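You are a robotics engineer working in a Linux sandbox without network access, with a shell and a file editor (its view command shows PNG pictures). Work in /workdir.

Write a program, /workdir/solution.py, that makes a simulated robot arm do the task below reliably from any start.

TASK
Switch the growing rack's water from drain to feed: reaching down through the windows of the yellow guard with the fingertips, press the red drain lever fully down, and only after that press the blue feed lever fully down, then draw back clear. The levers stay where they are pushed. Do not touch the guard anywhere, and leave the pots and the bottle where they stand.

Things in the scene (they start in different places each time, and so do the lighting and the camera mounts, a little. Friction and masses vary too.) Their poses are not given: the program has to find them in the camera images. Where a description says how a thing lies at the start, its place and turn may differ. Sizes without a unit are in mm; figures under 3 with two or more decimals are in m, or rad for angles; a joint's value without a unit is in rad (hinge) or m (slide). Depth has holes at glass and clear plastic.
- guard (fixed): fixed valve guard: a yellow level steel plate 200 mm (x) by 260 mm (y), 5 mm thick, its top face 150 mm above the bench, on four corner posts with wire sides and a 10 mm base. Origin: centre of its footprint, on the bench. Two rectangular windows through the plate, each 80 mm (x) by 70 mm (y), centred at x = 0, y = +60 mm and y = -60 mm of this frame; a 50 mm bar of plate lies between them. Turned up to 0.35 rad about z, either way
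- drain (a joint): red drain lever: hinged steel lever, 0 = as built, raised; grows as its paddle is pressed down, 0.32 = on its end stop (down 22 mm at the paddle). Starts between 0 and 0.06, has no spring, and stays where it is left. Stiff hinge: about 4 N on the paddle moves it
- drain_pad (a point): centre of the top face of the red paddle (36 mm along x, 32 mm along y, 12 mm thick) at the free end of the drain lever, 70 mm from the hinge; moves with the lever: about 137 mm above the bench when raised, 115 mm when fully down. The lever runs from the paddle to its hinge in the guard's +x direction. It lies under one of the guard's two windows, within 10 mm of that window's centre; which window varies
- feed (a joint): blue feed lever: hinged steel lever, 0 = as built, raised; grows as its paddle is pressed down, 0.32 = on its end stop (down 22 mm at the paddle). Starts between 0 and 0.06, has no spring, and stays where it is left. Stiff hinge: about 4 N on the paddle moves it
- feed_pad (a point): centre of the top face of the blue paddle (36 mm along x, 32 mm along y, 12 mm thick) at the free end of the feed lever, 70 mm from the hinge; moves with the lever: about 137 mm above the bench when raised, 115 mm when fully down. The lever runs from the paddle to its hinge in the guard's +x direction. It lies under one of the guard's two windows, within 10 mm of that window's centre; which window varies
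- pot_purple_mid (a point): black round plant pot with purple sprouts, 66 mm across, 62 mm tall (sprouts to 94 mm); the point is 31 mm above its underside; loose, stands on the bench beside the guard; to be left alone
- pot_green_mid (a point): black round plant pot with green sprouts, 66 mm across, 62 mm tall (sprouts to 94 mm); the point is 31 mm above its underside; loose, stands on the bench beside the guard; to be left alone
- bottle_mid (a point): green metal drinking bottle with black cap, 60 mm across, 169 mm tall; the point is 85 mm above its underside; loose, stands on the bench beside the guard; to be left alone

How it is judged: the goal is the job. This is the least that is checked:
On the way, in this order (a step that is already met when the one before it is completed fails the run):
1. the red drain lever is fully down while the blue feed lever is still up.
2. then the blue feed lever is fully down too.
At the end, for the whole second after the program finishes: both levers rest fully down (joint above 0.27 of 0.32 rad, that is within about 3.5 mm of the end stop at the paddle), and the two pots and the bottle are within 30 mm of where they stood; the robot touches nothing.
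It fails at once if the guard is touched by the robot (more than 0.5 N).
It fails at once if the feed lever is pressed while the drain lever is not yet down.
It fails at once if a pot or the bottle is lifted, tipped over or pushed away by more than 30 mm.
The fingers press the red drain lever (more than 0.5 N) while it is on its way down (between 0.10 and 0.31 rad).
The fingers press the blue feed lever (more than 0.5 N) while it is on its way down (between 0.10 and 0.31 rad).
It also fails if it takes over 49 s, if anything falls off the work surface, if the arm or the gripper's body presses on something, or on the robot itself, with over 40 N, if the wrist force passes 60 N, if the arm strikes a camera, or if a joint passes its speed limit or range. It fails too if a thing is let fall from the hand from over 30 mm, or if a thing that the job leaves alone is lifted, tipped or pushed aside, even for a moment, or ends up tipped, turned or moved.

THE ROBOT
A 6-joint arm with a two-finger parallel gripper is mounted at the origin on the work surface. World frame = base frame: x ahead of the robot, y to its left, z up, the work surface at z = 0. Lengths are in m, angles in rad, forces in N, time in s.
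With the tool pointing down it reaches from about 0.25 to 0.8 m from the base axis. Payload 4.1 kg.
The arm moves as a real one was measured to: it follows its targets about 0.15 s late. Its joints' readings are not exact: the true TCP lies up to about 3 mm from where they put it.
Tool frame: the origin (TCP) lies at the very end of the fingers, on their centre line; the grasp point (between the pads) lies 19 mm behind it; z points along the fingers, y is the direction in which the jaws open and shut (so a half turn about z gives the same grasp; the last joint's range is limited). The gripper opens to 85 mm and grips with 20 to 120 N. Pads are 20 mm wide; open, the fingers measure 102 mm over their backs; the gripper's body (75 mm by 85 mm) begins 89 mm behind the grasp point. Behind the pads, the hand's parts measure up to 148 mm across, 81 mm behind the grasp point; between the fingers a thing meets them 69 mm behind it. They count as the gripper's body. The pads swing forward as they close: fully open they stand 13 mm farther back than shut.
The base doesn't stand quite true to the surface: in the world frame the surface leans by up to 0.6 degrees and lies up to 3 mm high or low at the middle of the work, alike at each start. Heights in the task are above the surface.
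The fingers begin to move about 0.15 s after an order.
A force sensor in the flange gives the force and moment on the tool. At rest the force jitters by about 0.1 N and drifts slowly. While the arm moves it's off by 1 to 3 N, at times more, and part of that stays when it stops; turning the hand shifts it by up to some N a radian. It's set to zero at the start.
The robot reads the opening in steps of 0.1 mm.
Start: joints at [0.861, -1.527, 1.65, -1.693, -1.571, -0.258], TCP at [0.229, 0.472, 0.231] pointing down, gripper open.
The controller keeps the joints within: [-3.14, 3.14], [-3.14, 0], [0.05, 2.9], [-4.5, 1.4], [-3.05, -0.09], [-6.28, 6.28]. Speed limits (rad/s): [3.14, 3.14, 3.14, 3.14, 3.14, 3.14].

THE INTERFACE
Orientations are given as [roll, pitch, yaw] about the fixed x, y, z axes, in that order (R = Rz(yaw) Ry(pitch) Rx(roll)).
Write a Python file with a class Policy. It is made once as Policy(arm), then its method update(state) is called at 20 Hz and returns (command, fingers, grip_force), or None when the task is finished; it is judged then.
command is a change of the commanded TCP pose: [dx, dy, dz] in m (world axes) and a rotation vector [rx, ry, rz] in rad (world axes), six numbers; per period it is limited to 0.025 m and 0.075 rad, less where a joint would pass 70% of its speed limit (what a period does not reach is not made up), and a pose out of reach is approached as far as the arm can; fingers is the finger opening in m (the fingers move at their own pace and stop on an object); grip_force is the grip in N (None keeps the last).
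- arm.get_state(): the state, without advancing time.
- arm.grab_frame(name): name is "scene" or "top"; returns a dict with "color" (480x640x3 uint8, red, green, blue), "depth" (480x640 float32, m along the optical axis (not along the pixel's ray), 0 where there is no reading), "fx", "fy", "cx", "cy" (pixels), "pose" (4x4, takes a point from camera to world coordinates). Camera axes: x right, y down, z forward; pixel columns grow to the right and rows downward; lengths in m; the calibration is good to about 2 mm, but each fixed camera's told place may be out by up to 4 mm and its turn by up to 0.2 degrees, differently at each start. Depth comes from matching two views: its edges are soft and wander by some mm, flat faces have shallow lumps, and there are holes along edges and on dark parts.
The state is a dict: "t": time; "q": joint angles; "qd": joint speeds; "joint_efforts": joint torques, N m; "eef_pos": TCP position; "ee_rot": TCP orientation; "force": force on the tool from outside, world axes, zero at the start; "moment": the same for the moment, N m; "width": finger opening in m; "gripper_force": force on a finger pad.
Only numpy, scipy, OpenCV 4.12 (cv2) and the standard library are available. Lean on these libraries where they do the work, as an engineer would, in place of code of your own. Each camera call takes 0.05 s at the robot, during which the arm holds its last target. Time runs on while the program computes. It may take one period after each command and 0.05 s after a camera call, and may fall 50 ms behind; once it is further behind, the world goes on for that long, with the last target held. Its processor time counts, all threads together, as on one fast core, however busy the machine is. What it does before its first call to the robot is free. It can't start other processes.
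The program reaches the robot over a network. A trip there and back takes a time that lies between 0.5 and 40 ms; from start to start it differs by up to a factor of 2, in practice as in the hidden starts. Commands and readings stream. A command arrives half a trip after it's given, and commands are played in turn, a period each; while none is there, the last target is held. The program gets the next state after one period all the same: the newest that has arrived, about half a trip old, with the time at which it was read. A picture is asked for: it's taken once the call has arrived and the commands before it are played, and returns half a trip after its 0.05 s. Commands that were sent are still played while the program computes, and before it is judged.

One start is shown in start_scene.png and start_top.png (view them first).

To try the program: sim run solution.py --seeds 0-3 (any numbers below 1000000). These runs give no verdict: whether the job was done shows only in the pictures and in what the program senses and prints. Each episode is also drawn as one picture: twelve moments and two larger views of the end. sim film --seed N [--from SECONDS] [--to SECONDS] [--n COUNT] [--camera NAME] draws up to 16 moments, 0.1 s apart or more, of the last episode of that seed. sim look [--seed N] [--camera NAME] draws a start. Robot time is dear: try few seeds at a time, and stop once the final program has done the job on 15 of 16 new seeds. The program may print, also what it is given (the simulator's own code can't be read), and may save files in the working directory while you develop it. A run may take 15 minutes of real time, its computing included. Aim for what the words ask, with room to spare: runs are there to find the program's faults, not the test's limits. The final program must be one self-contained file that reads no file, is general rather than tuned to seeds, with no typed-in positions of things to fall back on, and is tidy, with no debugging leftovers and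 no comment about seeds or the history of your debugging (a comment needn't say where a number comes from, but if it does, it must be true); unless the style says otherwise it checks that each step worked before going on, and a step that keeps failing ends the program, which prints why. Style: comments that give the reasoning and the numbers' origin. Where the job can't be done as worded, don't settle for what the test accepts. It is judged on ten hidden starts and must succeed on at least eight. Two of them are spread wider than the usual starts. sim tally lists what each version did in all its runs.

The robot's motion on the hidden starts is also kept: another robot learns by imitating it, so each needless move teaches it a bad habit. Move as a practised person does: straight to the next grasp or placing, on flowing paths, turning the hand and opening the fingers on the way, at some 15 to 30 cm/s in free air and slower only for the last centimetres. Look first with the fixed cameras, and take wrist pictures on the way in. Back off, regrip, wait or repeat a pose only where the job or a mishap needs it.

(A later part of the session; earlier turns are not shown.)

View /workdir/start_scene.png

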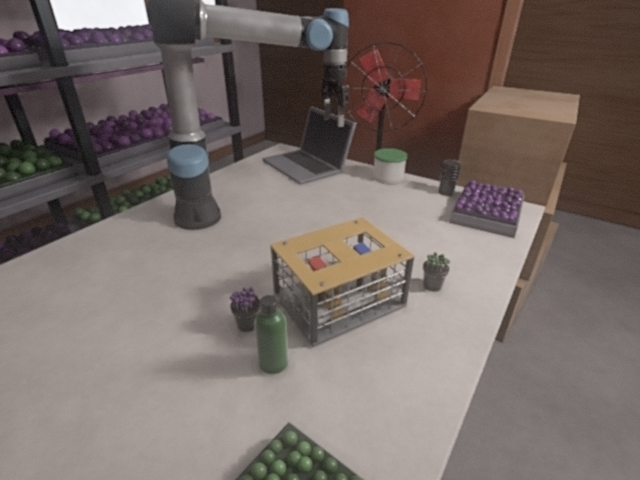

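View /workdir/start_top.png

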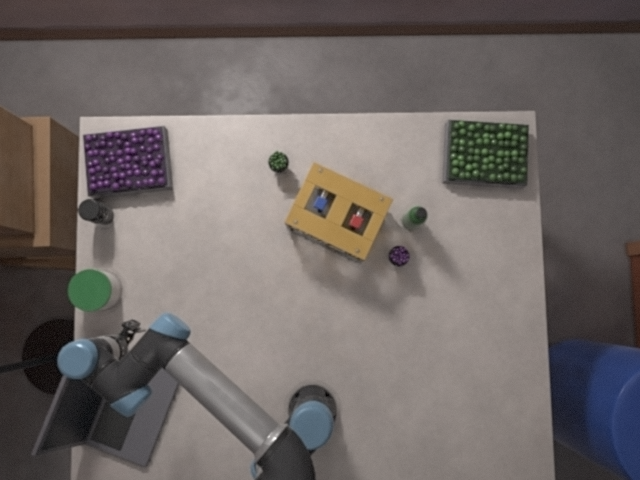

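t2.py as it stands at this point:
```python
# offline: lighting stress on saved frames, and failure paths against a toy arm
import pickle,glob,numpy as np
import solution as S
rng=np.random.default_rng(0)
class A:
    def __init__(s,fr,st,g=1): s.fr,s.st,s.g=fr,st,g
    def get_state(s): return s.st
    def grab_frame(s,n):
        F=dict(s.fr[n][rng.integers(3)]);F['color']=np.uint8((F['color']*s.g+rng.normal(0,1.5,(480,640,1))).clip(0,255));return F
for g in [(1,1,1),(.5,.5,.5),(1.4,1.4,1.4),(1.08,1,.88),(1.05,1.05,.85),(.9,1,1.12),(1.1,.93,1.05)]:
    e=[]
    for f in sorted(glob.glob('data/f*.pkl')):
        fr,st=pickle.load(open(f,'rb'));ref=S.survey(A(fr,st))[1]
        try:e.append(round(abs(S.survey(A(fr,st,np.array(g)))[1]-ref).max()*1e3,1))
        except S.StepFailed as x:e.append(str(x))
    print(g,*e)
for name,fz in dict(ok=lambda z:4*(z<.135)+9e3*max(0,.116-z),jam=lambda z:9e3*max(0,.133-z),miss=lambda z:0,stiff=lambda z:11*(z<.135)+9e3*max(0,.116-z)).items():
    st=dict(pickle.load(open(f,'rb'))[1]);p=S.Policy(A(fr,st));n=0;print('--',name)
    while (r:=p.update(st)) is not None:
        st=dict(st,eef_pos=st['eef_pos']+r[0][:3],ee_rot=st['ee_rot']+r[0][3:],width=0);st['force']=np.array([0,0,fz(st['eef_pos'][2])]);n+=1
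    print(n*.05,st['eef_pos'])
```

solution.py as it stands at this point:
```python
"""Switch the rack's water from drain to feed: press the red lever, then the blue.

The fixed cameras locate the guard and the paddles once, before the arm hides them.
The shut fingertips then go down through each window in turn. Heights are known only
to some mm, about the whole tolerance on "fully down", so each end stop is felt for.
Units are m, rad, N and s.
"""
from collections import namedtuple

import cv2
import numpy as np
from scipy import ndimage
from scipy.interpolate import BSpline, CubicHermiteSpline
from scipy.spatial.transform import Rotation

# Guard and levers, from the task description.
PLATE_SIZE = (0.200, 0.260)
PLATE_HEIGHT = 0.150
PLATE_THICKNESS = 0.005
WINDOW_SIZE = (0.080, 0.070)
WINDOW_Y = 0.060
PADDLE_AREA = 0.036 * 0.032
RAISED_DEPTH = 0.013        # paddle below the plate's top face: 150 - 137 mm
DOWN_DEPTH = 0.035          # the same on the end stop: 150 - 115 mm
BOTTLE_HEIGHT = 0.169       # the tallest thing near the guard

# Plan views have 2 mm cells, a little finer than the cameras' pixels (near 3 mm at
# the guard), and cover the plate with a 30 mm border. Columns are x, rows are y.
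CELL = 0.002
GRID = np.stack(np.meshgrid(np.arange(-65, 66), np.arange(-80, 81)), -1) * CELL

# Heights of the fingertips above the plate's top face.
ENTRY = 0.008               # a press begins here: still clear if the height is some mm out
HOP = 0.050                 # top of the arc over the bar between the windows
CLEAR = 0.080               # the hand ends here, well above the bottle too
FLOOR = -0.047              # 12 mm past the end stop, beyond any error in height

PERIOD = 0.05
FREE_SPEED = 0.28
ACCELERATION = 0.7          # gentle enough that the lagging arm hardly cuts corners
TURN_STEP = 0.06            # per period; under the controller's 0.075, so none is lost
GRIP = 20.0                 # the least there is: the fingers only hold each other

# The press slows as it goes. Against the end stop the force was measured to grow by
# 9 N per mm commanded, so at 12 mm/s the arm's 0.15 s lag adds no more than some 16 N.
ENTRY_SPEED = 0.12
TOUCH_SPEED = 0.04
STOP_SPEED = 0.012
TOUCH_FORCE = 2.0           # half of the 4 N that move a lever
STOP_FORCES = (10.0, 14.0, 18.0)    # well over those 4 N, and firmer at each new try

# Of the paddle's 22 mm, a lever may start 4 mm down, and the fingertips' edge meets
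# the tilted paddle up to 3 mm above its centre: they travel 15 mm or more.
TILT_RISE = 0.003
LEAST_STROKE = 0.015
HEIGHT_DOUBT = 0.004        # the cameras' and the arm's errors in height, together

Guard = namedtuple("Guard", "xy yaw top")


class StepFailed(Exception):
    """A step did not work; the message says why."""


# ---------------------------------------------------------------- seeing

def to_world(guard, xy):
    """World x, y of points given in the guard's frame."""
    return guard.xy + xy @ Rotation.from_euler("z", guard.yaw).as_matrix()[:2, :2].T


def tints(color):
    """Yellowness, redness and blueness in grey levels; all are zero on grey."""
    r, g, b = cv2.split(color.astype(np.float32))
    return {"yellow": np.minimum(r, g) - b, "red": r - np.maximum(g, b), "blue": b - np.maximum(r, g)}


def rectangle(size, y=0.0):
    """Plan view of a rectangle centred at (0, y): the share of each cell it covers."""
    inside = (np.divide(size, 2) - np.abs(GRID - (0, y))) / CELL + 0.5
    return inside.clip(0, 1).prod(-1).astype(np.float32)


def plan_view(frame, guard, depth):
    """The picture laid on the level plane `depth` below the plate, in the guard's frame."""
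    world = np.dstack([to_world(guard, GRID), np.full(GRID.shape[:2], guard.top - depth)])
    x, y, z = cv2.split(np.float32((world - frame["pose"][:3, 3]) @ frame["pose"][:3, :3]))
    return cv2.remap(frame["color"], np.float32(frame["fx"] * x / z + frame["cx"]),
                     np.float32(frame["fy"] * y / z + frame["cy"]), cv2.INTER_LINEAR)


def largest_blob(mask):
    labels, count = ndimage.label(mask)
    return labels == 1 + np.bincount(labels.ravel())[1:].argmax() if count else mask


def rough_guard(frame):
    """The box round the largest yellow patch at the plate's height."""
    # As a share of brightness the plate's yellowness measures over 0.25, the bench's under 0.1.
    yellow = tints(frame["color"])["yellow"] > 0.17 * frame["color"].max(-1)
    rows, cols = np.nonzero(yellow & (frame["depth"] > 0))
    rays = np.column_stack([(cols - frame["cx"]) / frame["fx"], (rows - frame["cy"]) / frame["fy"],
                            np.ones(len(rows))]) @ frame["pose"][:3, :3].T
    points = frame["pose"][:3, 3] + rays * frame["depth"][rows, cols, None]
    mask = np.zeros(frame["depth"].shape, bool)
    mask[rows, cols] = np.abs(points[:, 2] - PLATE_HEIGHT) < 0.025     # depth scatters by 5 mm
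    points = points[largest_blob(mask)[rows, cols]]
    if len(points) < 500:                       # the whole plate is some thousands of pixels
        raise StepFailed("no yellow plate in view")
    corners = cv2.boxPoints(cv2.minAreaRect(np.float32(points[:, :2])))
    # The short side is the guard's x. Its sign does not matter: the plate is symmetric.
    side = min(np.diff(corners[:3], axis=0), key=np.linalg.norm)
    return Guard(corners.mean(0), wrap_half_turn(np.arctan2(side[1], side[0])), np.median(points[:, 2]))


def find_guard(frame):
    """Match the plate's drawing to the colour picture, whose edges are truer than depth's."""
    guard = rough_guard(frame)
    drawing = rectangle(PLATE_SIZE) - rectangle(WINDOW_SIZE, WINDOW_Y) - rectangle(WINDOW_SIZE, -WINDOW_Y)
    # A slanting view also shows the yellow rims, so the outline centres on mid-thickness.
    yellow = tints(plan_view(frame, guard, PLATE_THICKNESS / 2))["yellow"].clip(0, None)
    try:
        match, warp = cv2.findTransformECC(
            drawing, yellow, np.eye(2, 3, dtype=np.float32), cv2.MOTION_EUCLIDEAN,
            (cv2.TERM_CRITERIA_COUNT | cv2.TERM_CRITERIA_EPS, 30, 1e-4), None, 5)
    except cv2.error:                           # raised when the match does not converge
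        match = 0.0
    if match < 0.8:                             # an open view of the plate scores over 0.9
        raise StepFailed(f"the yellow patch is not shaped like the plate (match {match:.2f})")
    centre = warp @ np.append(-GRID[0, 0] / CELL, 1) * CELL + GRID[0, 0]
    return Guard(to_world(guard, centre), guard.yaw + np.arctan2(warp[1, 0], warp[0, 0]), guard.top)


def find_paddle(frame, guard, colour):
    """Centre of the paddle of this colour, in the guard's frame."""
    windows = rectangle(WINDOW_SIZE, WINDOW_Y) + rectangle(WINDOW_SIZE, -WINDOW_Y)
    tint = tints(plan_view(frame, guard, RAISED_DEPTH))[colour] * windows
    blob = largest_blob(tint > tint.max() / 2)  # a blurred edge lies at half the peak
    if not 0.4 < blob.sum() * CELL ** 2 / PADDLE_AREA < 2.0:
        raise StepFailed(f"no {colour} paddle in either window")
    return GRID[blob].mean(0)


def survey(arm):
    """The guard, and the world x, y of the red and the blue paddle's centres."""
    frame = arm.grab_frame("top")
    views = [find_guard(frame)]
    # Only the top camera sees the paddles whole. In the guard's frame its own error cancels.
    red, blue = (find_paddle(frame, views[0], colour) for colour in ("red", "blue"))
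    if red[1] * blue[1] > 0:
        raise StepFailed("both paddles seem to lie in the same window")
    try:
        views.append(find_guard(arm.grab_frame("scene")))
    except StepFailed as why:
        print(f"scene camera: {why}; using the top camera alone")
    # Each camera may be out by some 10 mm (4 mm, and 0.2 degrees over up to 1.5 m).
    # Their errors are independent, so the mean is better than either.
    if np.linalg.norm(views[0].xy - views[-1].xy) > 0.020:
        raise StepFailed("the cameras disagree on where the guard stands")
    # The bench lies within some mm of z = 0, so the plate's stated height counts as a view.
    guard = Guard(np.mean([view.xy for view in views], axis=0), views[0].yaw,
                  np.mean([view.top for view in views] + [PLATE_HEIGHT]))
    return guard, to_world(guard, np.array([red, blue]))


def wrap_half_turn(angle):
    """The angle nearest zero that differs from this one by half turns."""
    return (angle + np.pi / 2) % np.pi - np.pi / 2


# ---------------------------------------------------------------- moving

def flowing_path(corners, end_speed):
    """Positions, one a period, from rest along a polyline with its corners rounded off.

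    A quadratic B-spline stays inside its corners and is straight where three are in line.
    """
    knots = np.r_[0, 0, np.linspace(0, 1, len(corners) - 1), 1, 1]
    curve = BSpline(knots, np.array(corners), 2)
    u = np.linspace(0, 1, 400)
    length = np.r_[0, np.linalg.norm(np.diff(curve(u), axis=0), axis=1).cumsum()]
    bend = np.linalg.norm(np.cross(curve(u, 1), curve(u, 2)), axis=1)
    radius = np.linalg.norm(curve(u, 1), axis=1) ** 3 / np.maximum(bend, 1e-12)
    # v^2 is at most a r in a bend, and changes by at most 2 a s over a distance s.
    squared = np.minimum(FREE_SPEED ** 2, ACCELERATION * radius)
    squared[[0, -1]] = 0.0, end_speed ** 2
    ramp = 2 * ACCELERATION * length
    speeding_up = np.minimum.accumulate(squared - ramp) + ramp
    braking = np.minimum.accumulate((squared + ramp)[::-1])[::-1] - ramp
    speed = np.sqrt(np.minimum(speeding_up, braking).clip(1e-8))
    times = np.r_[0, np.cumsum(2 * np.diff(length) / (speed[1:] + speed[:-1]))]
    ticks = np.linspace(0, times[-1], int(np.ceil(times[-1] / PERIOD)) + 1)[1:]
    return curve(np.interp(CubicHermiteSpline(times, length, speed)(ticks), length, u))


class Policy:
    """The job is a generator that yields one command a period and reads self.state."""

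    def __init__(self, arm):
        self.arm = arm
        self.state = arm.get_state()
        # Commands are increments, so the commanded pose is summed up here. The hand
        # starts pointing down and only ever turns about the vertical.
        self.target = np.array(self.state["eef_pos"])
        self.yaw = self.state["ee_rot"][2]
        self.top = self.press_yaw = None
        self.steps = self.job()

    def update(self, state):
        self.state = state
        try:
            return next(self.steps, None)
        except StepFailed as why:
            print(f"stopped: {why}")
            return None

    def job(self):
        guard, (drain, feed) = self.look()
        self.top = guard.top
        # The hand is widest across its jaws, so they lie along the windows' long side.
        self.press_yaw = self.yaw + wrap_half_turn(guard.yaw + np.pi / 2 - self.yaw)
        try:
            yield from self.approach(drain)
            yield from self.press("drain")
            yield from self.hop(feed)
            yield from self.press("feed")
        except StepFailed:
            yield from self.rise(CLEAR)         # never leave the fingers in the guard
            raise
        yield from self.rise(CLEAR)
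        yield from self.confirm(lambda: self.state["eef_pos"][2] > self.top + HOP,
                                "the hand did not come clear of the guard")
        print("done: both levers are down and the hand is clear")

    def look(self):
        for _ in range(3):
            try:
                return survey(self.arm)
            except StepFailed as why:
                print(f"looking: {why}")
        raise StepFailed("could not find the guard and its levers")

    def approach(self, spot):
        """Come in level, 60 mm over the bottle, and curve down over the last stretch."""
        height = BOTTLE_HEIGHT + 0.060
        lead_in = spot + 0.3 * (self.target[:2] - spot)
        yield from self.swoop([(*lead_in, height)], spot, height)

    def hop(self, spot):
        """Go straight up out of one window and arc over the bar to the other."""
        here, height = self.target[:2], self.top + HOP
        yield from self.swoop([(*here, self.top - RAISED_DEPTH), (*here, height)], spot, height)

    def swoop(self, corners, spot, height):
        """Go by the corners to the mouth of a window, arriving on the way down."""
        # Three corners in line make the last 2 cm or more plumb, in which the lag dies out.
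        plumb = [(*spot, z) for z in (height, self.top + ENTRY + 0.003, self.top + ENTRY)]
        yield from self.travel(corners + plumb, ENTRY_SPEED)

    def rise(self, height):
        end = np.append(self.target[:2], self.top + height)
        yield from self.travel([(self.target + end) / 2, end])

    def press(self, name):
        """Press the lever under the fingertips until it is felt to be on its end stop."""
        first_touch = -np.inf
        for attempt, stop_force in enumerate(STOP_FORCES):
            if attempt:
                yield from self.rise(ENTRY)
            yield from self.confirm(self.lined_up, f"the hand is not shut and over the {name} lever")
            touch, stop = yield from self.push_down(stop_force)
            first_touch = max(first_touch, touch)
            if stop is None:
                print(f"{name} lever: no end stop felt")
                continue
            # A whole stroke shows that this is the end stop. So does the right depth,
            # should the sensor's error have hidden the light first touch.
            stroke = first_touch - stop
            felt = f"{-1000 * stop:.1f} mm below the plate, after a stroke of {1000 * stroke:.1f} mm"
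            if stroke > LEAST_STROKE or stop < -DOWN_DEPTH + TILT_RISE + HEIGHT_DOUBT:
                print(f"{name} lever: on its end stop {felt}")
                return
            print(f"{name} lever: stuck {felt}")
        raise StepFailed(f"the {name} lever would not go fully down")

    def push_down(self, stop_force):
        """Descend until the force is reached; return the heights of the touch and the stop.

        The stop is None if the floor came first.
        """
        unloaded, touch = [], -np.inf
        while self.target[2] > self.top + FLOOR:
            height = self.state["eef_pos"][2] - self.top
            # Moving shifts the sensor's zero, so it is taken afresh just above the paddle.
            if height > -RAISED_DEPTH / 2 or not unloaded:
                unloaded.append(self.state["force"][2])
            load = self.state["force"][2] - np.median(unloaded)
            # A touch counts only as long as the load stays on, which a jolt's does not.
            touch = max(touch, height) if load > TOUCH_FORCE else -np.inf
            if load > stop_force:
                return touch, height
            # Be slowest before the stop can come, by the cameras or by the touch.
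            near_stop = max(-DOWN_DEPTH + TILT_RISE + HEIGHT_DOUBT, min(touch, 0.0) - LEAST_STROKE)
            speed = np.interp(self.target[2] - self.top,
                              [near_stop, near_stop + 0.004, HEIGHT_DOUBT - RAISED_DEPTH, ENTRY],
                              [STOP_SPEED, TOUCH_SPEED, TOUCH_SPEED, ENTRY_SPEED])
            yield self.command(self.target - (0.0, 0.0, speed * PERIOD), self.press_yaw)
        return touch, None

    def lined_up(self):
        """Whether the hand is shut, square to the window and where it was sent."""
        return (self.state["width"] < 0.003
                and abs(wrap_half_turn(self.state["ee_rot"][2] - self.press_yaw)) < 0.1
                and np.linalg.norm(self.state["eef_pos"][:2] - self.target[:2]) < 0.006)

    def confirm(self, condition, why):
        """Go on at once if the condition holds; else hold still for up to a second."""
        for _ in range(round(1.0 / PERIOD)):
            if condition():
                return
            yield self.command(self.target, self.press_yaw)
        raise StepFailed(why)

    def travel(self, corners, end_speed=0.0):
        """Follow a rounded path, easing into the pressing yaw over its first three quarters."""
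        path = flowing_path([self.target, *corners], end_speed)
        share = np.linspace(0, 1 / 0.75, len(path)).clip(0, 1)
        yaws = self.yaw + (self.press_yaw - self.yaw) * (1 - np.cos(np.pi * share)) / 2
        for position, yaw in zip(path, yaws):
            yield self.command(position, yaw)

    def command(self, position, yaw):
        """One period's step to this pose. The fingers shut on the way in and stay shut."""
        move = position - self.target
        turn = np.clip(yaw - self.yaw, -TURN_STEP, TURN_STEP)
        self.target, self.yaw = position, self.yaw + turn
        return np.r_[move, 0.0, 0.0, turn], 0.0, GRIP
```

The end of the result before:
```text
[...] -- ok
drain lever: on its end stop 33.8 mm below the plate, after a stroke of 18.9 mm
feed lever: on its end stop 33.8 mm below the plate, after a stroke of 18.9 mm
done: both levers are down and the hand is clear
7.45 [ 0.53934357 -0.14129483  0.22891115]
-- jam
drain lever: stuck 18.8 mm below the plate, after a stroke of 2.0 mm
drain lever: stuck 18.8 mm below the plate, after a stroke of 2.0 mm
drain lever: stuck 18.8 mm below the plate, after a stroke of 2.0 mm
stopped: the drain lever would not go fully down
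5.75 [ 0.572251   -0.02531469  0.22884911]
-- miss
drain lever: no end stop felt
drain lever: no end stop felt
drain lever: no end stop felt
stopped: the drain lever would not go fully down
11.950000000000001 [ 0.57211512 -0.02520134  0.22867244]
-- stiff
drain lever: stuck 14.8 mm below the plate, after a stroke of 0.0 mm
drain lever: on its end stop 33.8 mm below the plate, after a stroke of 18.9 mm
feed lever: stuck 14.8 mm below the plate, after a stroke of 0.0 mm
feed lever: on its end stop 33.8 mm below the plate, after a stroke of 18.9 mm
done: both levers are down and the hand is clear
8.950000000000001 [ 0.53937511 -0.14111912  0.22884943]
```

```bash
cd /workdir; python3 - <<'E'
s=open('solution.py').read()
s=s.replace('''def tints(color):''','''def picture(arm, camera):
    """A frame with the light's colour taken out: most bright pixels are grey bench."""
    frame = arm.grab_frame(camera)
    pixels = frame["color"][::8, ::8].reshape(-1, 3) + 1.0
    grey = pixels.mean(1, keepdims=True)
    gains = np.median((grey / pixels)[grey[:, 0] >= np.median(grey)], axis=0)
    return dict(frame, color=cv2.transform(frame["color"], np.diag(gains)))


def tints(color):''')
s=s.replace('arm.grab_frame("top")','picture(arm, "top")').replace('arm.grab_frame("scene")','picture(arm, "scene")')
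s=s.replace("# 9 N per mm commanded, so at 12 mm/s the arm's 0.15 s lag adds no more than some 16 N.","# 9 to 15 N per mm commanded. At 12 mm/s the arm's 0.15 s lag is under 2 mm, which\n# keeps the peak near half the wrist's limit of 60 N.")
open('solution.py','w').write(s)
E
python3 t2.py | head -8; sim run solution.py --seeds 100-107
```

```text
(1, 1, 1) 0.1 0.2 0.3 0.2 0.4 0.2 0.3 0.3
(0.5, 0.5, 0.5) 0.1 0.1 0.3 0.1 0.1 0.3 0.4 0.2
(1.4, 1.4, 1.4) 0.1 0.1 0.1 0.2 0.4 0.2 0.3 0.5
(1.08, 1, 0.88) 0.3 0.5 0.2 0.2 0.4 0.2 0.4 0.4
(1.05, 1.05, 0.85) 0.2 0.1 0.1 0.3 0.4 0.3 0.3 0.5
(0.9, 1, 1.12) 0.2 0.3 0.2 0.3 0.5 0.3 0.3 0.4
(1.1, 0.93, 1.05) 0.2 0.1 0.1 0.4 0.4 0.3 0.2 0.4
-- ok
seed 100: ran (9.21 s)
  peaks (forces smoothed over 0.04 s; joint_speed as a share of its limit): {'wrist_N': 21.35, 'joint_speed': 0.19}
  printed:
    drain lever: on its end stop 32.5 mm below the plate, after a stroke of 17.7 mm
    feed lever: on its end stop 32.5 mm below the plate, after a stroke of 19.7 mm
    done: both levers are down and the hand is clear
seed 101: ran (9.7 s)
  peaks (forces smoothed over 0.04 s; joint_speed as a share of its limit): {'wrist_N': 22.42, 'joint_speed': 0.41}
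  printed:
    drain lever: on its end stop 36.4 mm below the plate, after a stroke of 19.4 mm
    feed lever: on its end stop 35.9 mm below the plate, after a stroke of 19.0 mm
    done: both levers are down and the hand is clear
seed 102: ran (9.01 s)
  peaks (forces smoothed over 0.04 s; joint_speed as a share of its limit): {'wrist_N': 24.18, 'joint_speed': 0.45}
  printed:
    drain lever: on its end stop 35.3 mm below the plate, after a stroke of 20.5 mm
    feed lever: on its end stop 35.1 mm below the plate, after a stroke of 20.3 mm
    done: both levers are down and the hand is clear
seed 103: ran (9.2 s)
  peaks (forces smoothed over 0.04 s; joint_speed as a share of its limit): {'wrist_N': 21.76, 'joint_speed': 0.31}
  printed:
    drain lever: on its end stop 32.2 mm below the plate, after a stroke of 21.6 mm
    feed lever: on its end stop 32.3 mm below the plate, after a stroke of 21.8 mm
    done: both levers are down and the hand is clear
seed 104: ran (8.4 s)
  peaks (forces smoothed over 0.04 s; joint_speed as a share of its limit): {'wrist_N': 22.13, 'joint_speed': 0.26}
  printed:
    drain lever: on its end stop 31.5 mm below the plate, after a stroke of 21.0 mm
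    feed lever: on its end stop 31.6 mm below the plate, after a stroke of 18.8 mm
    done: both levers are down and the hand is clear
seed 105: ran (8.6 s)
  peaks (forces smoothed over 0.04 s; joint_speed as a share of its limit): {'wrist_N': 21.99, 'joint_speed': 0.37}
  printed:
    drain lever: on its end stop 33.4 mm below the plate, after a stroke of 18.5 mm
    feed lever: on its end stop 32.8 mm below the plate, after a stroke of 19.9 mm
    done: both levers are down and the hand is clear
seed 106: ran (9.11 s)
  peaks (forces smoothed over 0.04 s; joint_speed as a share of its limit): {'wrist_N': 22.18, 'joint_speed': 0.29}
  printed:
    drain lever: on its end stop 34.8 mm below the plate, after a stroke of 17.9 mm
    feed lever: on its end stop 35.1 mm below the plate, after a stroke of 20.2 mm
    done: both levers are down and the hand is clear
seed 107: ran (8.95 s)
  peaks (forces smoothed over 0.04 s; joint_speed as a share of its limit): {'wrist_N': 21.47, 'joint_speed': 0.31}
  printed:
    drain lever: on its end stop 33.1 mm below the plate, after a stroke of 16.2 mm
    feed lever: on its end stop 32.8 mm below the plate, after a stroke of 20.1 mm
    done: both levers are down and the hand is clear
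seed 100 drawn, picture: /workdir/pics/film_21_100.png
seed 101 drawn, picture: /workdir/pics/film_21_101.png
seed 102 drawn, picture: /workdir/pics/film_21_102.png
seed 103 drawn, picture: /workdir/pics/film_21_103.png
seed 104 drawn, picture: /workdir/pics/film_21_104.png
seed 105 drawn, picture: /workdir/pics/film_21_105.png
seed 106 drawn, picture: /workdir/pics/film_21_106.png
seed 107 drawn, picture: /workdir/pics/film_21_107.png
8 run
```

```bash
cd /workdir; sim run solution.py --seeds 108-115 | grep -v drawn; python3 - <<'E'
import cv2,glob,numpy as np
T=[]
for s in range(100,116):
    im=cv2.imread(glob.glob(f'/workdir/pics/film_*_{s}.png')[0])
    a=cv2.resize(im[60:200,80:240],(240,210),interpolation=cv2.INTER_CUBIC);b=cv2.resize(im[675+120:675+400,760:1080],(240,210),interpolation=cv2.INTER_AREA)
    t=np.hstack([a,b]);cv2.putText(t,str(s),(3,15),0,.5,(0,255,255));T.append(t)
cv2.imwrite('/workdir/a.png',np.vstack([np.hstack(T[i:i+4]) for i in range(0,16,4)]))
E
sim tally; cat solution.py
```

View /workdir/a.png

```text
seed 108: ran (9.65 s)
  peaks (forces smoothed over 0.04 s; joint_speed as a share of its limit): {'wrist_N': 23.62, 'joint_speed': 0.26}
  printed:
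    drain lever: on its end stop 36.5 mm below the plate, after a stroke of 19.5 mm
    feed lever: on its end stop 36.4 mm below the plate, after a stroke of 17.4 mm
    done: both levers are down and the hand is clear
seed 109: ran (8.95 s)
  peaks (forces smoothed over 0.04 s; joint_speed as a share of its limit): {'wrist_N': 21.67, 'joint_speed': 0.25}
  printed:
    drain lever: on its end stop 34.7 mm below the plate, after a stroke of 19.8 mm
    feed lever: on its end stop 34.8 mm below the plate, after a stroke of 17.8 mm
    done: both levers are down and the hand is clear
seed 110: ran (9.01 s)
  peaks (forces smoothed over 0.04 s; joint_speed as a share of its limit): {'wrist_N': 18.37, 'joint_speed': 0.2}
  printed:
    drain lever: on its end stop 33.5 mm below the plate, after a stroke of 20.7 mm
    feed lever: on its end stop 33.6 mm below the plate, after a stroke of 18.7 mm
    done: both levers are down and the hand is clear
seed 111: ran (9.45 s)
  peaks (forces smoothed over 0.04 s; joint_speed as a share of its limit): {'wrist_N': 20.49, 'joint_speed': 0.35}
  printed:
    drain lever: on its end stop 33.7 mm below the plate, after a stroke of 20.9 mm
    feed lever: on its end stop 33.6 mm below the plate, after a stroke of 20.9 mm
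    done: both levers are down and the hand is clear
seed 112: ran (8.9 s)
  peaks (forces smoothed over 0.04 s; joint_speed as a share of its limit): {'wrist_N': 20.68, 'joint_speed': 0.2}
  printed:
    drain lever: on its end stop 35.2 mm below the plate, after a stroke of 20.3 mm
    feed lever: on its end stop 35.3 mm below the plate, after a stroke of 18.4 mm
    done: both levers are down and the hand is clear
seed 113: ran (9.65 s)
  peaks (forces smoothed over 0.04 s; joint_speed as a share of its limit): {'wrist_N': 21.7, 'joint_speed': 0.4}
  printed:
    drain lever: on its end stop 34.1 mm below the plate, after a stroke of 19.3 mm
    feed lever: on its end stop 34.1 mm below the plate, after a stroke of 19.2 mm
    done: both levers are down and the hand is clear
seed 114: ran (9.61 s)
  peaks (forces smoothed over 0.04 s; joint_speed as a share of its limit): {'wrist_N': 18.09, 'joint_speed': 0.31}
  printed:
    drain lever: on its end stop 34.8 mm below the plate, after a stroke of 20.0 mm
    feed lever: on its end stop 35.1 mm below the plate, after a stroke of 22.3 mm
    done: both levers are down and the hand is clear
seed 115: ran (8.8 s)
  peaks (forces smoothed over 0.04 s; joint_speed as a share of its limit): {'wrist_N': 22.26, 'joint_speed': 0.32}
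  printed:
    drain lever: on its end stop 31.9 mm below the plate, after a stroke of 21.3 mm
    feed lever: on its end stop 31.5 mm below the plate, after a stroke of 18.7 mm
    done: both levers are down and the hand is clear
8 run
version 1, cap.py: 8 runs, on seeds 0-7; peak wrist force 0 N, highest fall 0 mm, largest shift of a thing to be left alone 0 mm
version 2, dev.py: 1 runs, on seeds 0; peak wrist force 19 N, highest fall 0 mm, largest shift of a thing to be left alone 0 mm
version 3, dev.py: 3 runs, on seeds 1-3; peak wrist force 25 N, highest fall 0 mm, largest shift of a thing to be left alone 0 mm
version 4, prof.py: 1 runs, on seeds 0; peak wrist force 1 N, highest fall 0 mm, largest shift of a thing to be left alone 0 mm
version 5, solution.py as it stands: 16 runs, on seeds 100-115; peak wrist force 24 N, highest fall 0 mm, largest shift of a thing to be left alone 0 mm
"""Switch the rack's water from drain to feed: press the red lever, then the blue.

The fixed cameras locate the guard and the paddles once, before the arm hides them.
The shut fingertips then go down through each window in turn. Heights are known only
to some mm, about the whole tolerance on "fully down", so each end stop is felt for.
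Units are m, rad, N and s.
"""
from collections import namedtuple

import cv2
import numpy as np
from scipy import ndimage
from scipy.interpolate import BSpline, CubicHermiteSpline
from scipy.spatial.transform import Rotation

# Guard and levers, from the task description.
PLATE_SIZE = (0.200, 0.260)
PLATE_HEIGHT = 0.150
PLATE_THICKNESS = 0.005
WINDOW_SIZE = (0.080, 0.070)
WINDOW_Y = 0.060
PADDLE_AREA = 0.036 * 0.032
RAISED_DEPTH = 0.013        # paddle below the plate's top face: 150 - 137 mm
DOWN_DEPTH = 0.035          # the same on the end stop: 150 - 115 mm
BOTTLE_HEIGHT = 0.169       # the tallest thing near the guard

# Plan views have 2 mm cells, a little finer than the cameras' pixels (near 3 mm at
# the guard), and cover the plate with a 30 mm border. Columns are x, rows are y.
CELL = 0.002
GRID = np.stack(np.meshgrid(np.arange(-65, 66), np.arange(-80, 81)), -1) * CELL

# Heights of the fingertips above the plate's top face.
ENTRY = 0.008               # a press begins here: still clear if the height is some mm out
HOP = 0.050                 # top of the arc over the bar between the windows
CLEAR = 0.080               # the hand ends here, well above the bottle too
FLOOR = -0.047              # 12 mm past the end stop, beyond any error in height

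PERIOD = 0.05
FREE_SPEED = 0.28
ACCELERATION = 0.7          # gentle enough that the lagging arm hardly cuts corners
TURN_STEP = 0.06            # per period; under the controller's 0.075, so none is lost
GRIP = 20.0                 # the least there is: the fingers only hold each other

# The press slows as it goes. Against the end stop the force was measured to grow by
# 9 to 15 N per mm commanded. At 12 mm/s the arm's 0.15 s lag is under 2 mm, which
# keeps the peak near half the wrist's limit of 60 N.
ENTRY_SPEED = 0.12
TOUCH_SPEED = 0.04
STOP_SPEED = 0.012
TOUCH_FORCE = 2.0           # half of the 4 N that move a lever
STOP_FORCES = (10.0, 14.0, 18.0)    # well over those 4 N, and firmer at each new try

# Of the paddle's 22 mm, a lever may start 4 mm down, and the fingertips' edge meets
# the tilted paddle up to 3 mm above its centre: they travel 15 mm or more.
TILT_RISE = 0.003
LEAST_STROKE = 0.015
HEIGHT_DOUBT = 0.004        # the cameras' and the arm's errors in height, together

Guard = namedtuple("Guard", "xy yaw top")


class StepFailed(Exception):
    """A step did not work; the message says why."""


# ---------------------------------------------------------------- seeing

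def to_world(guard, xy):
    """World x, y of points given in the guard's frame."""
    return guard.xy + xy @ Rotation.from_euler("z", guard.yaw).as_matrix()[:2, :2].T


def picture(arm, camera):
    """A frame with the light's colour taken out: most bright pixels are grey bench."""
    frame = arm.grab_frame(camera)
    pixels = frame["color"][::8, ::8].reshape(-1, 3) + 1.0
    grey = pixels.mean(1, keepdims=True)
    gains = np.median((grey / pixels)[grey[:, 0] >= np.median(grey)], axis=0)
    return dict(frame, color=cv2.transform(frame["color"], np.diag(gains)))


def tints(color):
    """Yellowness, redness and blueness in grey levels; all are zero on grey."""
    r, g, b = cv2.split(color.astype(np.float32))
    return {"yellow": np.minimum(r, g) - b, "red": r - np.maximum(g, b), "blue": b - np.maximum(r, g)}


def rectangle(size, y=0.0):
    """Plan view of a rectangle centred at (0, y): the share of each cell it covers."""
    inside = (np.divide(size, 2) - np.abs(GRID - (0, y))) / CELL + 0.5
    return inside.clip(0, 1).prod(-1).astype(np.float32)


def plan_view(frame, guard, depth):
    """The picture laid on the level plane `depth` below the plate, in the guard's frame."""
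    world = np.dstack([to_world(guard, GRID), np.full(GRID.shape[:2], guard.top - depth)])
    x, y, z = cv2.split(np.float32((world - frame["pose"][:3, 3]) @ frame["pose"][:3, :3]))
    return cv2.remap(frame["color"], np.float32(frame["fx"] * x / z + frame["cx"]),
                     np.float32(frame["fy"] * y / z + frame["cy"]), cv2.INTER_LINEAR)


def largest_blob(mask):
    labels, count = ndimage.label(mask)
    return labels == 1 + np.bincount(labels.ravel())[1:].argmax() if count else mask


def rough_guard(frame):
    """The box round the largest yellow patch at the plate's height."""
    # As a share of brightness the plate's yellowness measures over 0.25, the bench's under 0.1.
    yellow = tints(frame["color"])["yellow"] > 0.17 * frame["color"].max(-1)
    rows, cols = np.nonzero(yellow & (frame["depth"] > 0))
    rays = np.column_stack([(cols - frame["cx"]) / frame["fx"], (rows - frame["cy"]) / frame["fy"],
                            np.ones(len(rows))]) @ frame["pose"][:3, :3].T
    points = frame["pose"][:3, 3] + rays * frame["depth"][rows, cols, None]
    mask = np.zeros(frame["depth"].shape, bool)
    mask[rows, cols] = np.abs(points[:, 2] - PLATE_HEIGHT) < 0.025     # depth scatters by 5 mm
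    points = points[largest_blob(mask)[rows, cols]]
    if len(points) < 500:                       # the whole plate is some thousands of pixels
        raise StepFailed("no yellow plate in view")
    corners = cv2.boxPoints(cv2.minAreaRect(np.float32(points[:, :2])))
    # The short side is the guard's x. Its sign does not matter: the plate is symmetric.
    side = min(np.diff(corners[:3], axis=0), key=np.linalg.norm)
    return Guard(corners.mean(0), wrap_half_turn(np.arctan2(side[1], side[0])), np.median(points[:, 2]))


def find_guard(frame):
    """Match the plate's drawing to the colour picture, whose edges are truer than depth's."""
    guard = rough_guard(frame)
    drawing = rectangle(PLATE_SIZE) - rectangle(WINDOW_SIZE, WINDOW_Y) - rectangle(WINDOW_SIZE, -WINDOW_Y)
    # A slanting view also shows the yellow rims, so the outline centres on mid-thickness.
    yellow = tints(plan_view(frame, guard, PLATE_THICKNESS / 2))["yellow"].clip(0, None)
    try:
        match, warp = cv2.findTransformECC(
            drawing, yellow, np.eye(2, 3, dtype=np.float32), cv2.MOTION_EUCLIDEAN,
            (cv2.TERM_CRITERIA_COUNT | cv2.TERM_CRITERIA_EPS, 30, 1e-4), None, 5)
    except cv2.error:                           # raised when the match does not converge
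        match = 0.0
    if match < 0.8:                             # an open view of the plate scores over 0.9
        raise StepFailed(f"the yellow patch is not shaped like the plate (match {match:.2f})")
    centre = warp @ np.append(-GRID[0, 0] / CELL, 1) * CELL + GRID[0, 0]
    return Guard(to_world(guard, centre), guard.yaw + np.arctan2(warp[1, 0], warp[0, 0]), guard.top)


def find_paddle(frame, guard, colour):
    """Centre of the paddle of this colour, in the guard's frame."""
    windows = rectangle(WINDOW_SIZE, WINDOW_Y) + rectangle(WINDOW_SIZE, -WINDOW_Y)
    tint = tints(plan_view(frame, guard, RAISED_DEPTH))[colour] * windows
    blob = largest_blob(tint > tint.max() / 2)  # a blurred edge lies at half the peak
    if not 0.4 < blob.sum() * CELL ** 2 / PADDLE_AREA < 2.0:
        raise StepFailed(f"no {colour} paddle in either window")
    return GRID[blob].mean(0)


def survey(arm):
    """The guard, and the world x, y of the red and the blue paddle's centres."""
    frame = picture(arm, "top")
    views = [find_guard(frame)]
    # Only the top camera sees the paddles whole. In the guard's frame its own error cancels.
    red, blue = (find_paddle(frame, views[0], colour) for colour in ("red", "blue"))
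    if red[1] * blue[1] > 0:
        raise StepFailed("both paddles seem to lie in the same window")
    try:
        views.append(find_guard(picture(arm, "scene")))
    except StepFailed as why:
        print(f"scene camera: {why}; using the top camera alone")
    # Each camera may be out by some 10 mm (4 mm, and 0.2 degrees over up to 1.5 m).
    # Their errors are independent, so the mean is better than either.
    if np.linalg.norm(views[0].xy - views[-1].xy) > 0.020:
        raise StepFailed("the cameras disagree on where the guard stands")
    # The bench lies within some mm of z = 0, so the plate's stated height counts as a view.
    guard = Guard(np.mean([view.xy for view in views], axis=0), views[0].yaw,
                  np.mean([view.top for view in views] + [PLATE_HEIGHT]))
    return guard, to_world(guard, np.array([red, blue]))


def wrap_half_turn(angle):
    """The angle nearest zero that differs from this one by half turns."""
    return (angle + np.pi / 2) % np.pi - np.pi / 2


# ---------------------------------------------------------------- moving

def flowing_path(corners, end_speed):
    """Positions, one a period, from rest along a polyline with its corners rounded off.

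    A quadratic B-spline stays inside its corners and is straight where three are in line.
    """
    knots = np.r_[0, 0, np.linspace(0, 1, len(corners) - 1), 1, 1]
    curve = BSpline(knots, np.array(corners), 2)
    u = np.linspace(0, 1, 400)
    length = np.r_[0, np.linalg.norm(np.diff(curve(u), axis=0), axis=1).cumsum()]
    bend = np.linalg.norm(np.cross(curve(u, 1), curve(u, 2)), axis=1)
    radius = np.linalg.norm(curve(u, 1), axis=1) ** 3 / np.maximum(bend, 1e-12)
    # v^2 is at most a r in a bend, and changes by at most 2 a s over a distance s.
    squared = np.minimum(FREE_SPEED ** 2, ACCELERATION * radius)
    squared[[0, -1]] = 0.0, end_speed ** 2
    ramp = 2 * ACCELERATION * length
    speeding_up = np.minimum.accumulate(squared - ramp) + ramp
    braking = np.minimum.accumulate((squared + ramp)[::-1])[::-1] - ramp
    speed = np.sqrt(np.minimum(speeding_up, braking).clip(1e-8))
    times = np.r_[0, np.cumsum(2 * np.diff(length) / (speed[1:] + speed[:-1]))]
    ticks = np.linspace(0, times[-1], int(np.ceil(times[-1] / PERIOD)) + 1)[1:]
    return curve(np.interp(CubicHermiteSpline(times, length, speed)(ticks), length, u))


class Policy:
    """The job is a generator that yields one command a period and reads self.state."""

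    def __init__(self, arm):
        self.arm = arm
        self.state = arm.get_state()
        # Commands are increments, so the commanded pose is summed up here. The hand
        # starts pointing down and only ever turns about the vertical.
        self.target = np.array(self.state["eef_pos"])
        self.yaw = self.state["ee_rot"][2]
        self.top = self.press_yaw = None
        self.steps = self.job()

    def update(self, state):
        self.state = state
        try:
            return next(self.steps, None)
        except StepFailed as why:
            print(f"stopped: {why}")
            return None

    def job(self):
        guard, (drain, feed) = self.look()
        self.top = guard.top
        # The hand is widest across its jaws, so they lie along the windows' long side.
        self.press_yaw = self.yaw + wrap_half_turn(guard.yaw + np.pi / 2 - self.yaw)
        try:
            yield from self.approach(drain)
            yield from self.press("drain")
            yield from self.hop(feed)
            yield from self.press("feed")
        except StepFailed:
            yield from self.rise(CLEAR)         # never leave the fingers in the guard
            raise
        yield from self.rise(CLEAR)
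        yield from self.confirm(lambda: self.state["eef_pos"][2] > self.top + HOP,
                                "the hand did not come clear of the guard")
        print("done: both levers are down and the hand is clear")

    def look(self):
        for _ in range(3):
            try:
                return survey(self.arm)
            except StepFailed as why:
                print(f"looking: {why}")
        raise StepFailed("could not find the guard and its levers")

    def approach(self, spot):
        """Come in level, 60 mm over the bottle, and curve down over the last stretch."""
        height = BOTTLE_HEIGHT + 0.060
        lead_in = spot + 0.3 * (self.target[:2] - spot)
        yield from self.swoop([(*lead_in, height)], spot, height)

    def hop(self, spot):
        """Go straight up out of one window and arc over the bar to the other."""
        here, height = self.target[:2], self.top + HOP
        yield from self.swoop([(*here, self.top - RAISED_DEPTH), (*here, height)], spot, height)

    def swoop(self, corners, spot, height):
        """Go by the corners to the mouth of a window, arriving on the way down."""
        # Three corners in line make the last 2 cm or more plumb, in which the lag dies out.
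        plumb = [(*spot, z) for z in (height, self.top + ENTRY + 0.003, self.top + ENTRY)]
        yield from self.travel(corners + plumb, ENTRY_SPEED)

    def rise(self, height):
        end = np.append(self.target[:2], self.top + height)
        yield from self.travel([(self.target + end) / 2, end])

    def press(self, name):
        """Press the lever under the fingertips until it is felt to be on its end stop."""
        first_touch = -np.inf
        for attempt, stop_force in enumerate(STOP_FORCES):
            if attempt:
                yield from self.rise(ENTRY)
            yield from self.confirm(self.lined_up, f"the hand is not shut and over the {name} lever")
            touch, stop = yield from self.push_down(stop_force)
            first_touch = max(first_touch, touch)
            if stop is None:
                print(f"{name} lever: no end stop felt")
                continue
            # A whole stroke shows that this is the end stop. So does the right depth,
            # should the sensor's error have hidden the light first touch.
            stroke = first_touch - stop
            felt = f"{-1000 * stop:.1f} mm below the plate, after a stroke of {1000 * stroke:.1f} mm"
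            if stroke > LEAST_STROKE or stop < -DOWN_DEPTH + TILT_RISE + HEIGHT_DOUBT:
                print(f"{name} lever: on its end stop {felt}")
                return
            print(f"{name} lever: stuck {felt}")
        raise StepFailed(f"the {name} lever would not go fully down")

    def push_down(self, stop_force):
        """Descend until the force is reached; return the heights of the touch and the stop.

        The stop is None if the floor came first.
        """
        unloaded, touch = [], -np.inf
        while self.target[2] > self.top + FLOOR:
            height = self.state["eef_pos"][2] - self.top
            # Moving shifts the sensor's zero, so it is taken afresh just above the paddle.
            if height > -RAISED_DEPTH / 2 or not unloaded:
                unloaded.append(self.state["force"][2])
            load = self.state["force"][2] - np.median(unloaded)
            # A touch counts only as long as the load stays on, which a jolt's does not.
            touch = max(touch, height) if load > TOUCH_FORCE else -np.inf
            if load > stop_force:
                return touch, height
            # Be slowest before the stop can come, by the cameras or by the touch.
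            near_stop = max(-DOWN_DEPTH + TILT_RISE + HEIGHT_DOUBT, min(touch, 0.0) - LEAST_STROKE)
            speed = np.interp(self.target[2] - self.top,
                              [near_stop, near_stop + 0.004, HEIGHT_DOUBT - RAISED_DEPTH, ENTRY],
                              [STOP_SPEED, TOUCH_SPEED, TOUCH_SPEED, ENTRY_SPEED])
            yield self.command(self.target - (0.0, 0.0, speed * PERIOD), self.press_yaw)
        return touch, None

    def lined_up(self):
        """Whether the hand is shut, square to the window and where it was sent."""
        return (self.state["width"] < 0.003
                and abs(wrap_half_turn(self.state["ee_rot"][2] - self.press_yaw)) < 0.1
                and np.linalg.norm(self.state["eef_pos"][:2] - self.target[:2]) < 0.006)

    def confirm(self, condition, why):
        """Go on at once if the condition holds; else hold still for up to a second."""
        for _ in range(round(1.0 / PERIOD)):
            if condition():
                return
            yield self.command(self.target, self.press_yaw)
        raise StepFailed(why)

    def travel(self, corners, end_speed=0.0):
        """Follow a rounded path, easing into the pressing yaw over its first three quarters."""
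        path = flowing_path([self.target, *corners], end_speed)
        share = np.linspace(0, 1 / 0.75, len(path)).clip(0, 1)
        yaws = self.yaw + (self.press_yaw - self.yaw) * (1 - np.cos(np.pi * share)) / 2
        for position, yaw in zip(path, yaws):
            yield self.command(position, yaw)

    def command(self, position, yaw):
        """One period's step to this pose. The fingers shut on the way in and stay shut."""
        move = position - self.target
        turn = np.clip(yaw - self.yaw, -TURN_STEP, TURN_STEP)
        self.target, self.yaw = position, self.yaw + turn
        return np.r_[move, 0.0, 0.0, turn], 0.0, GRIP
```

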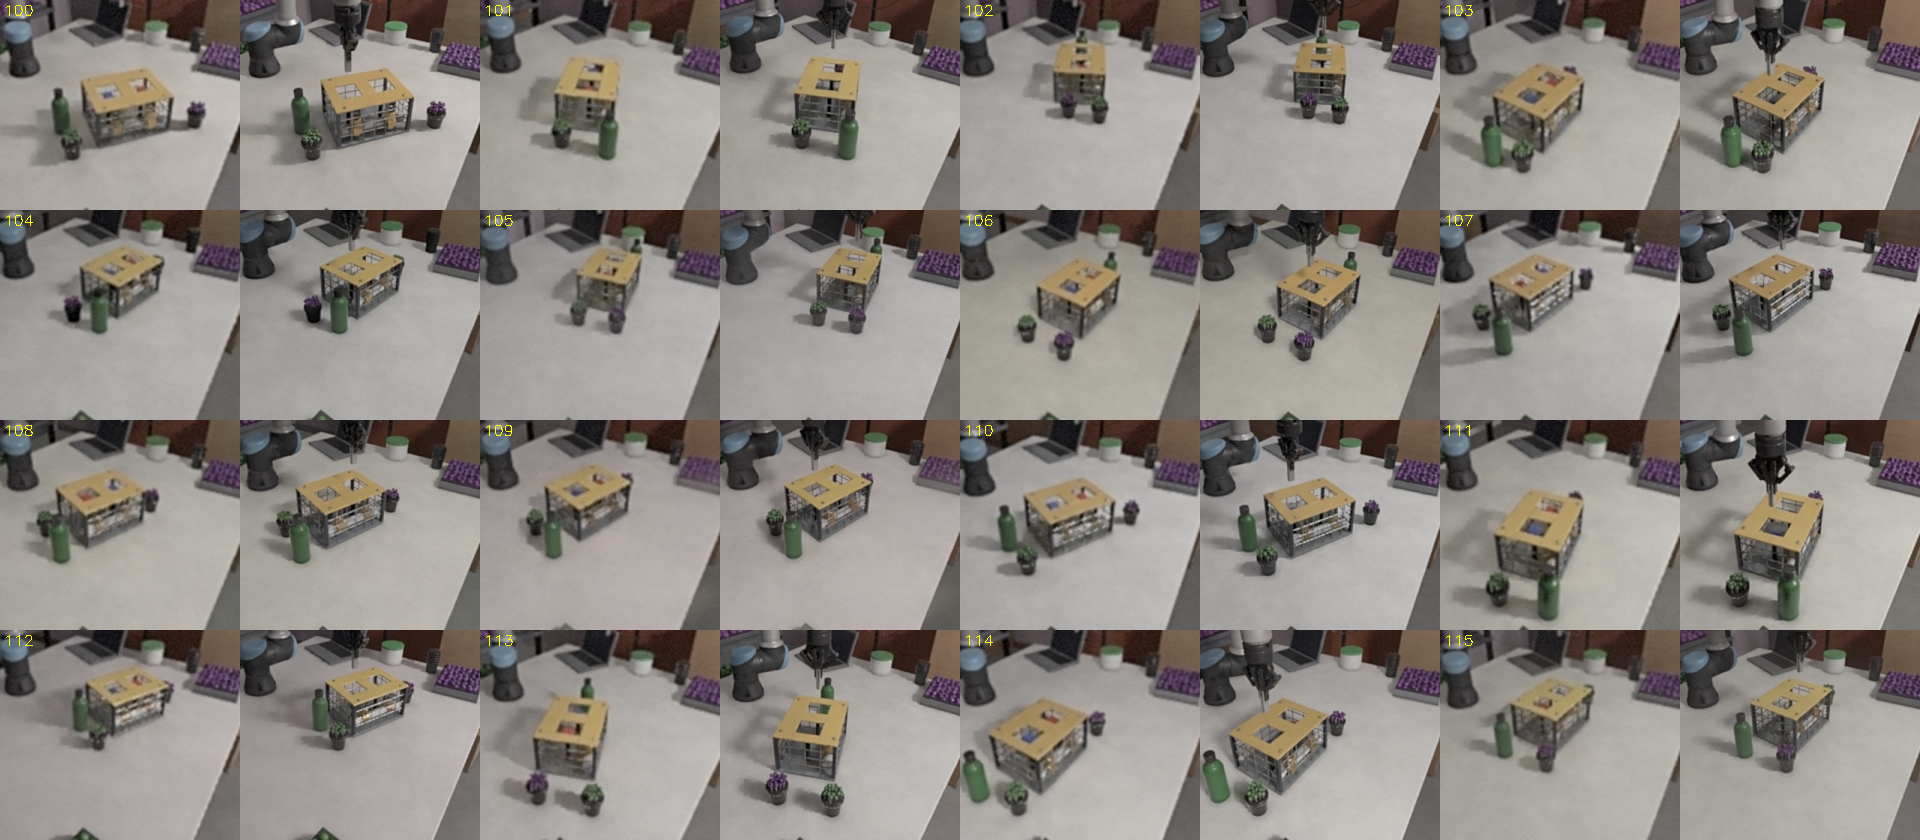

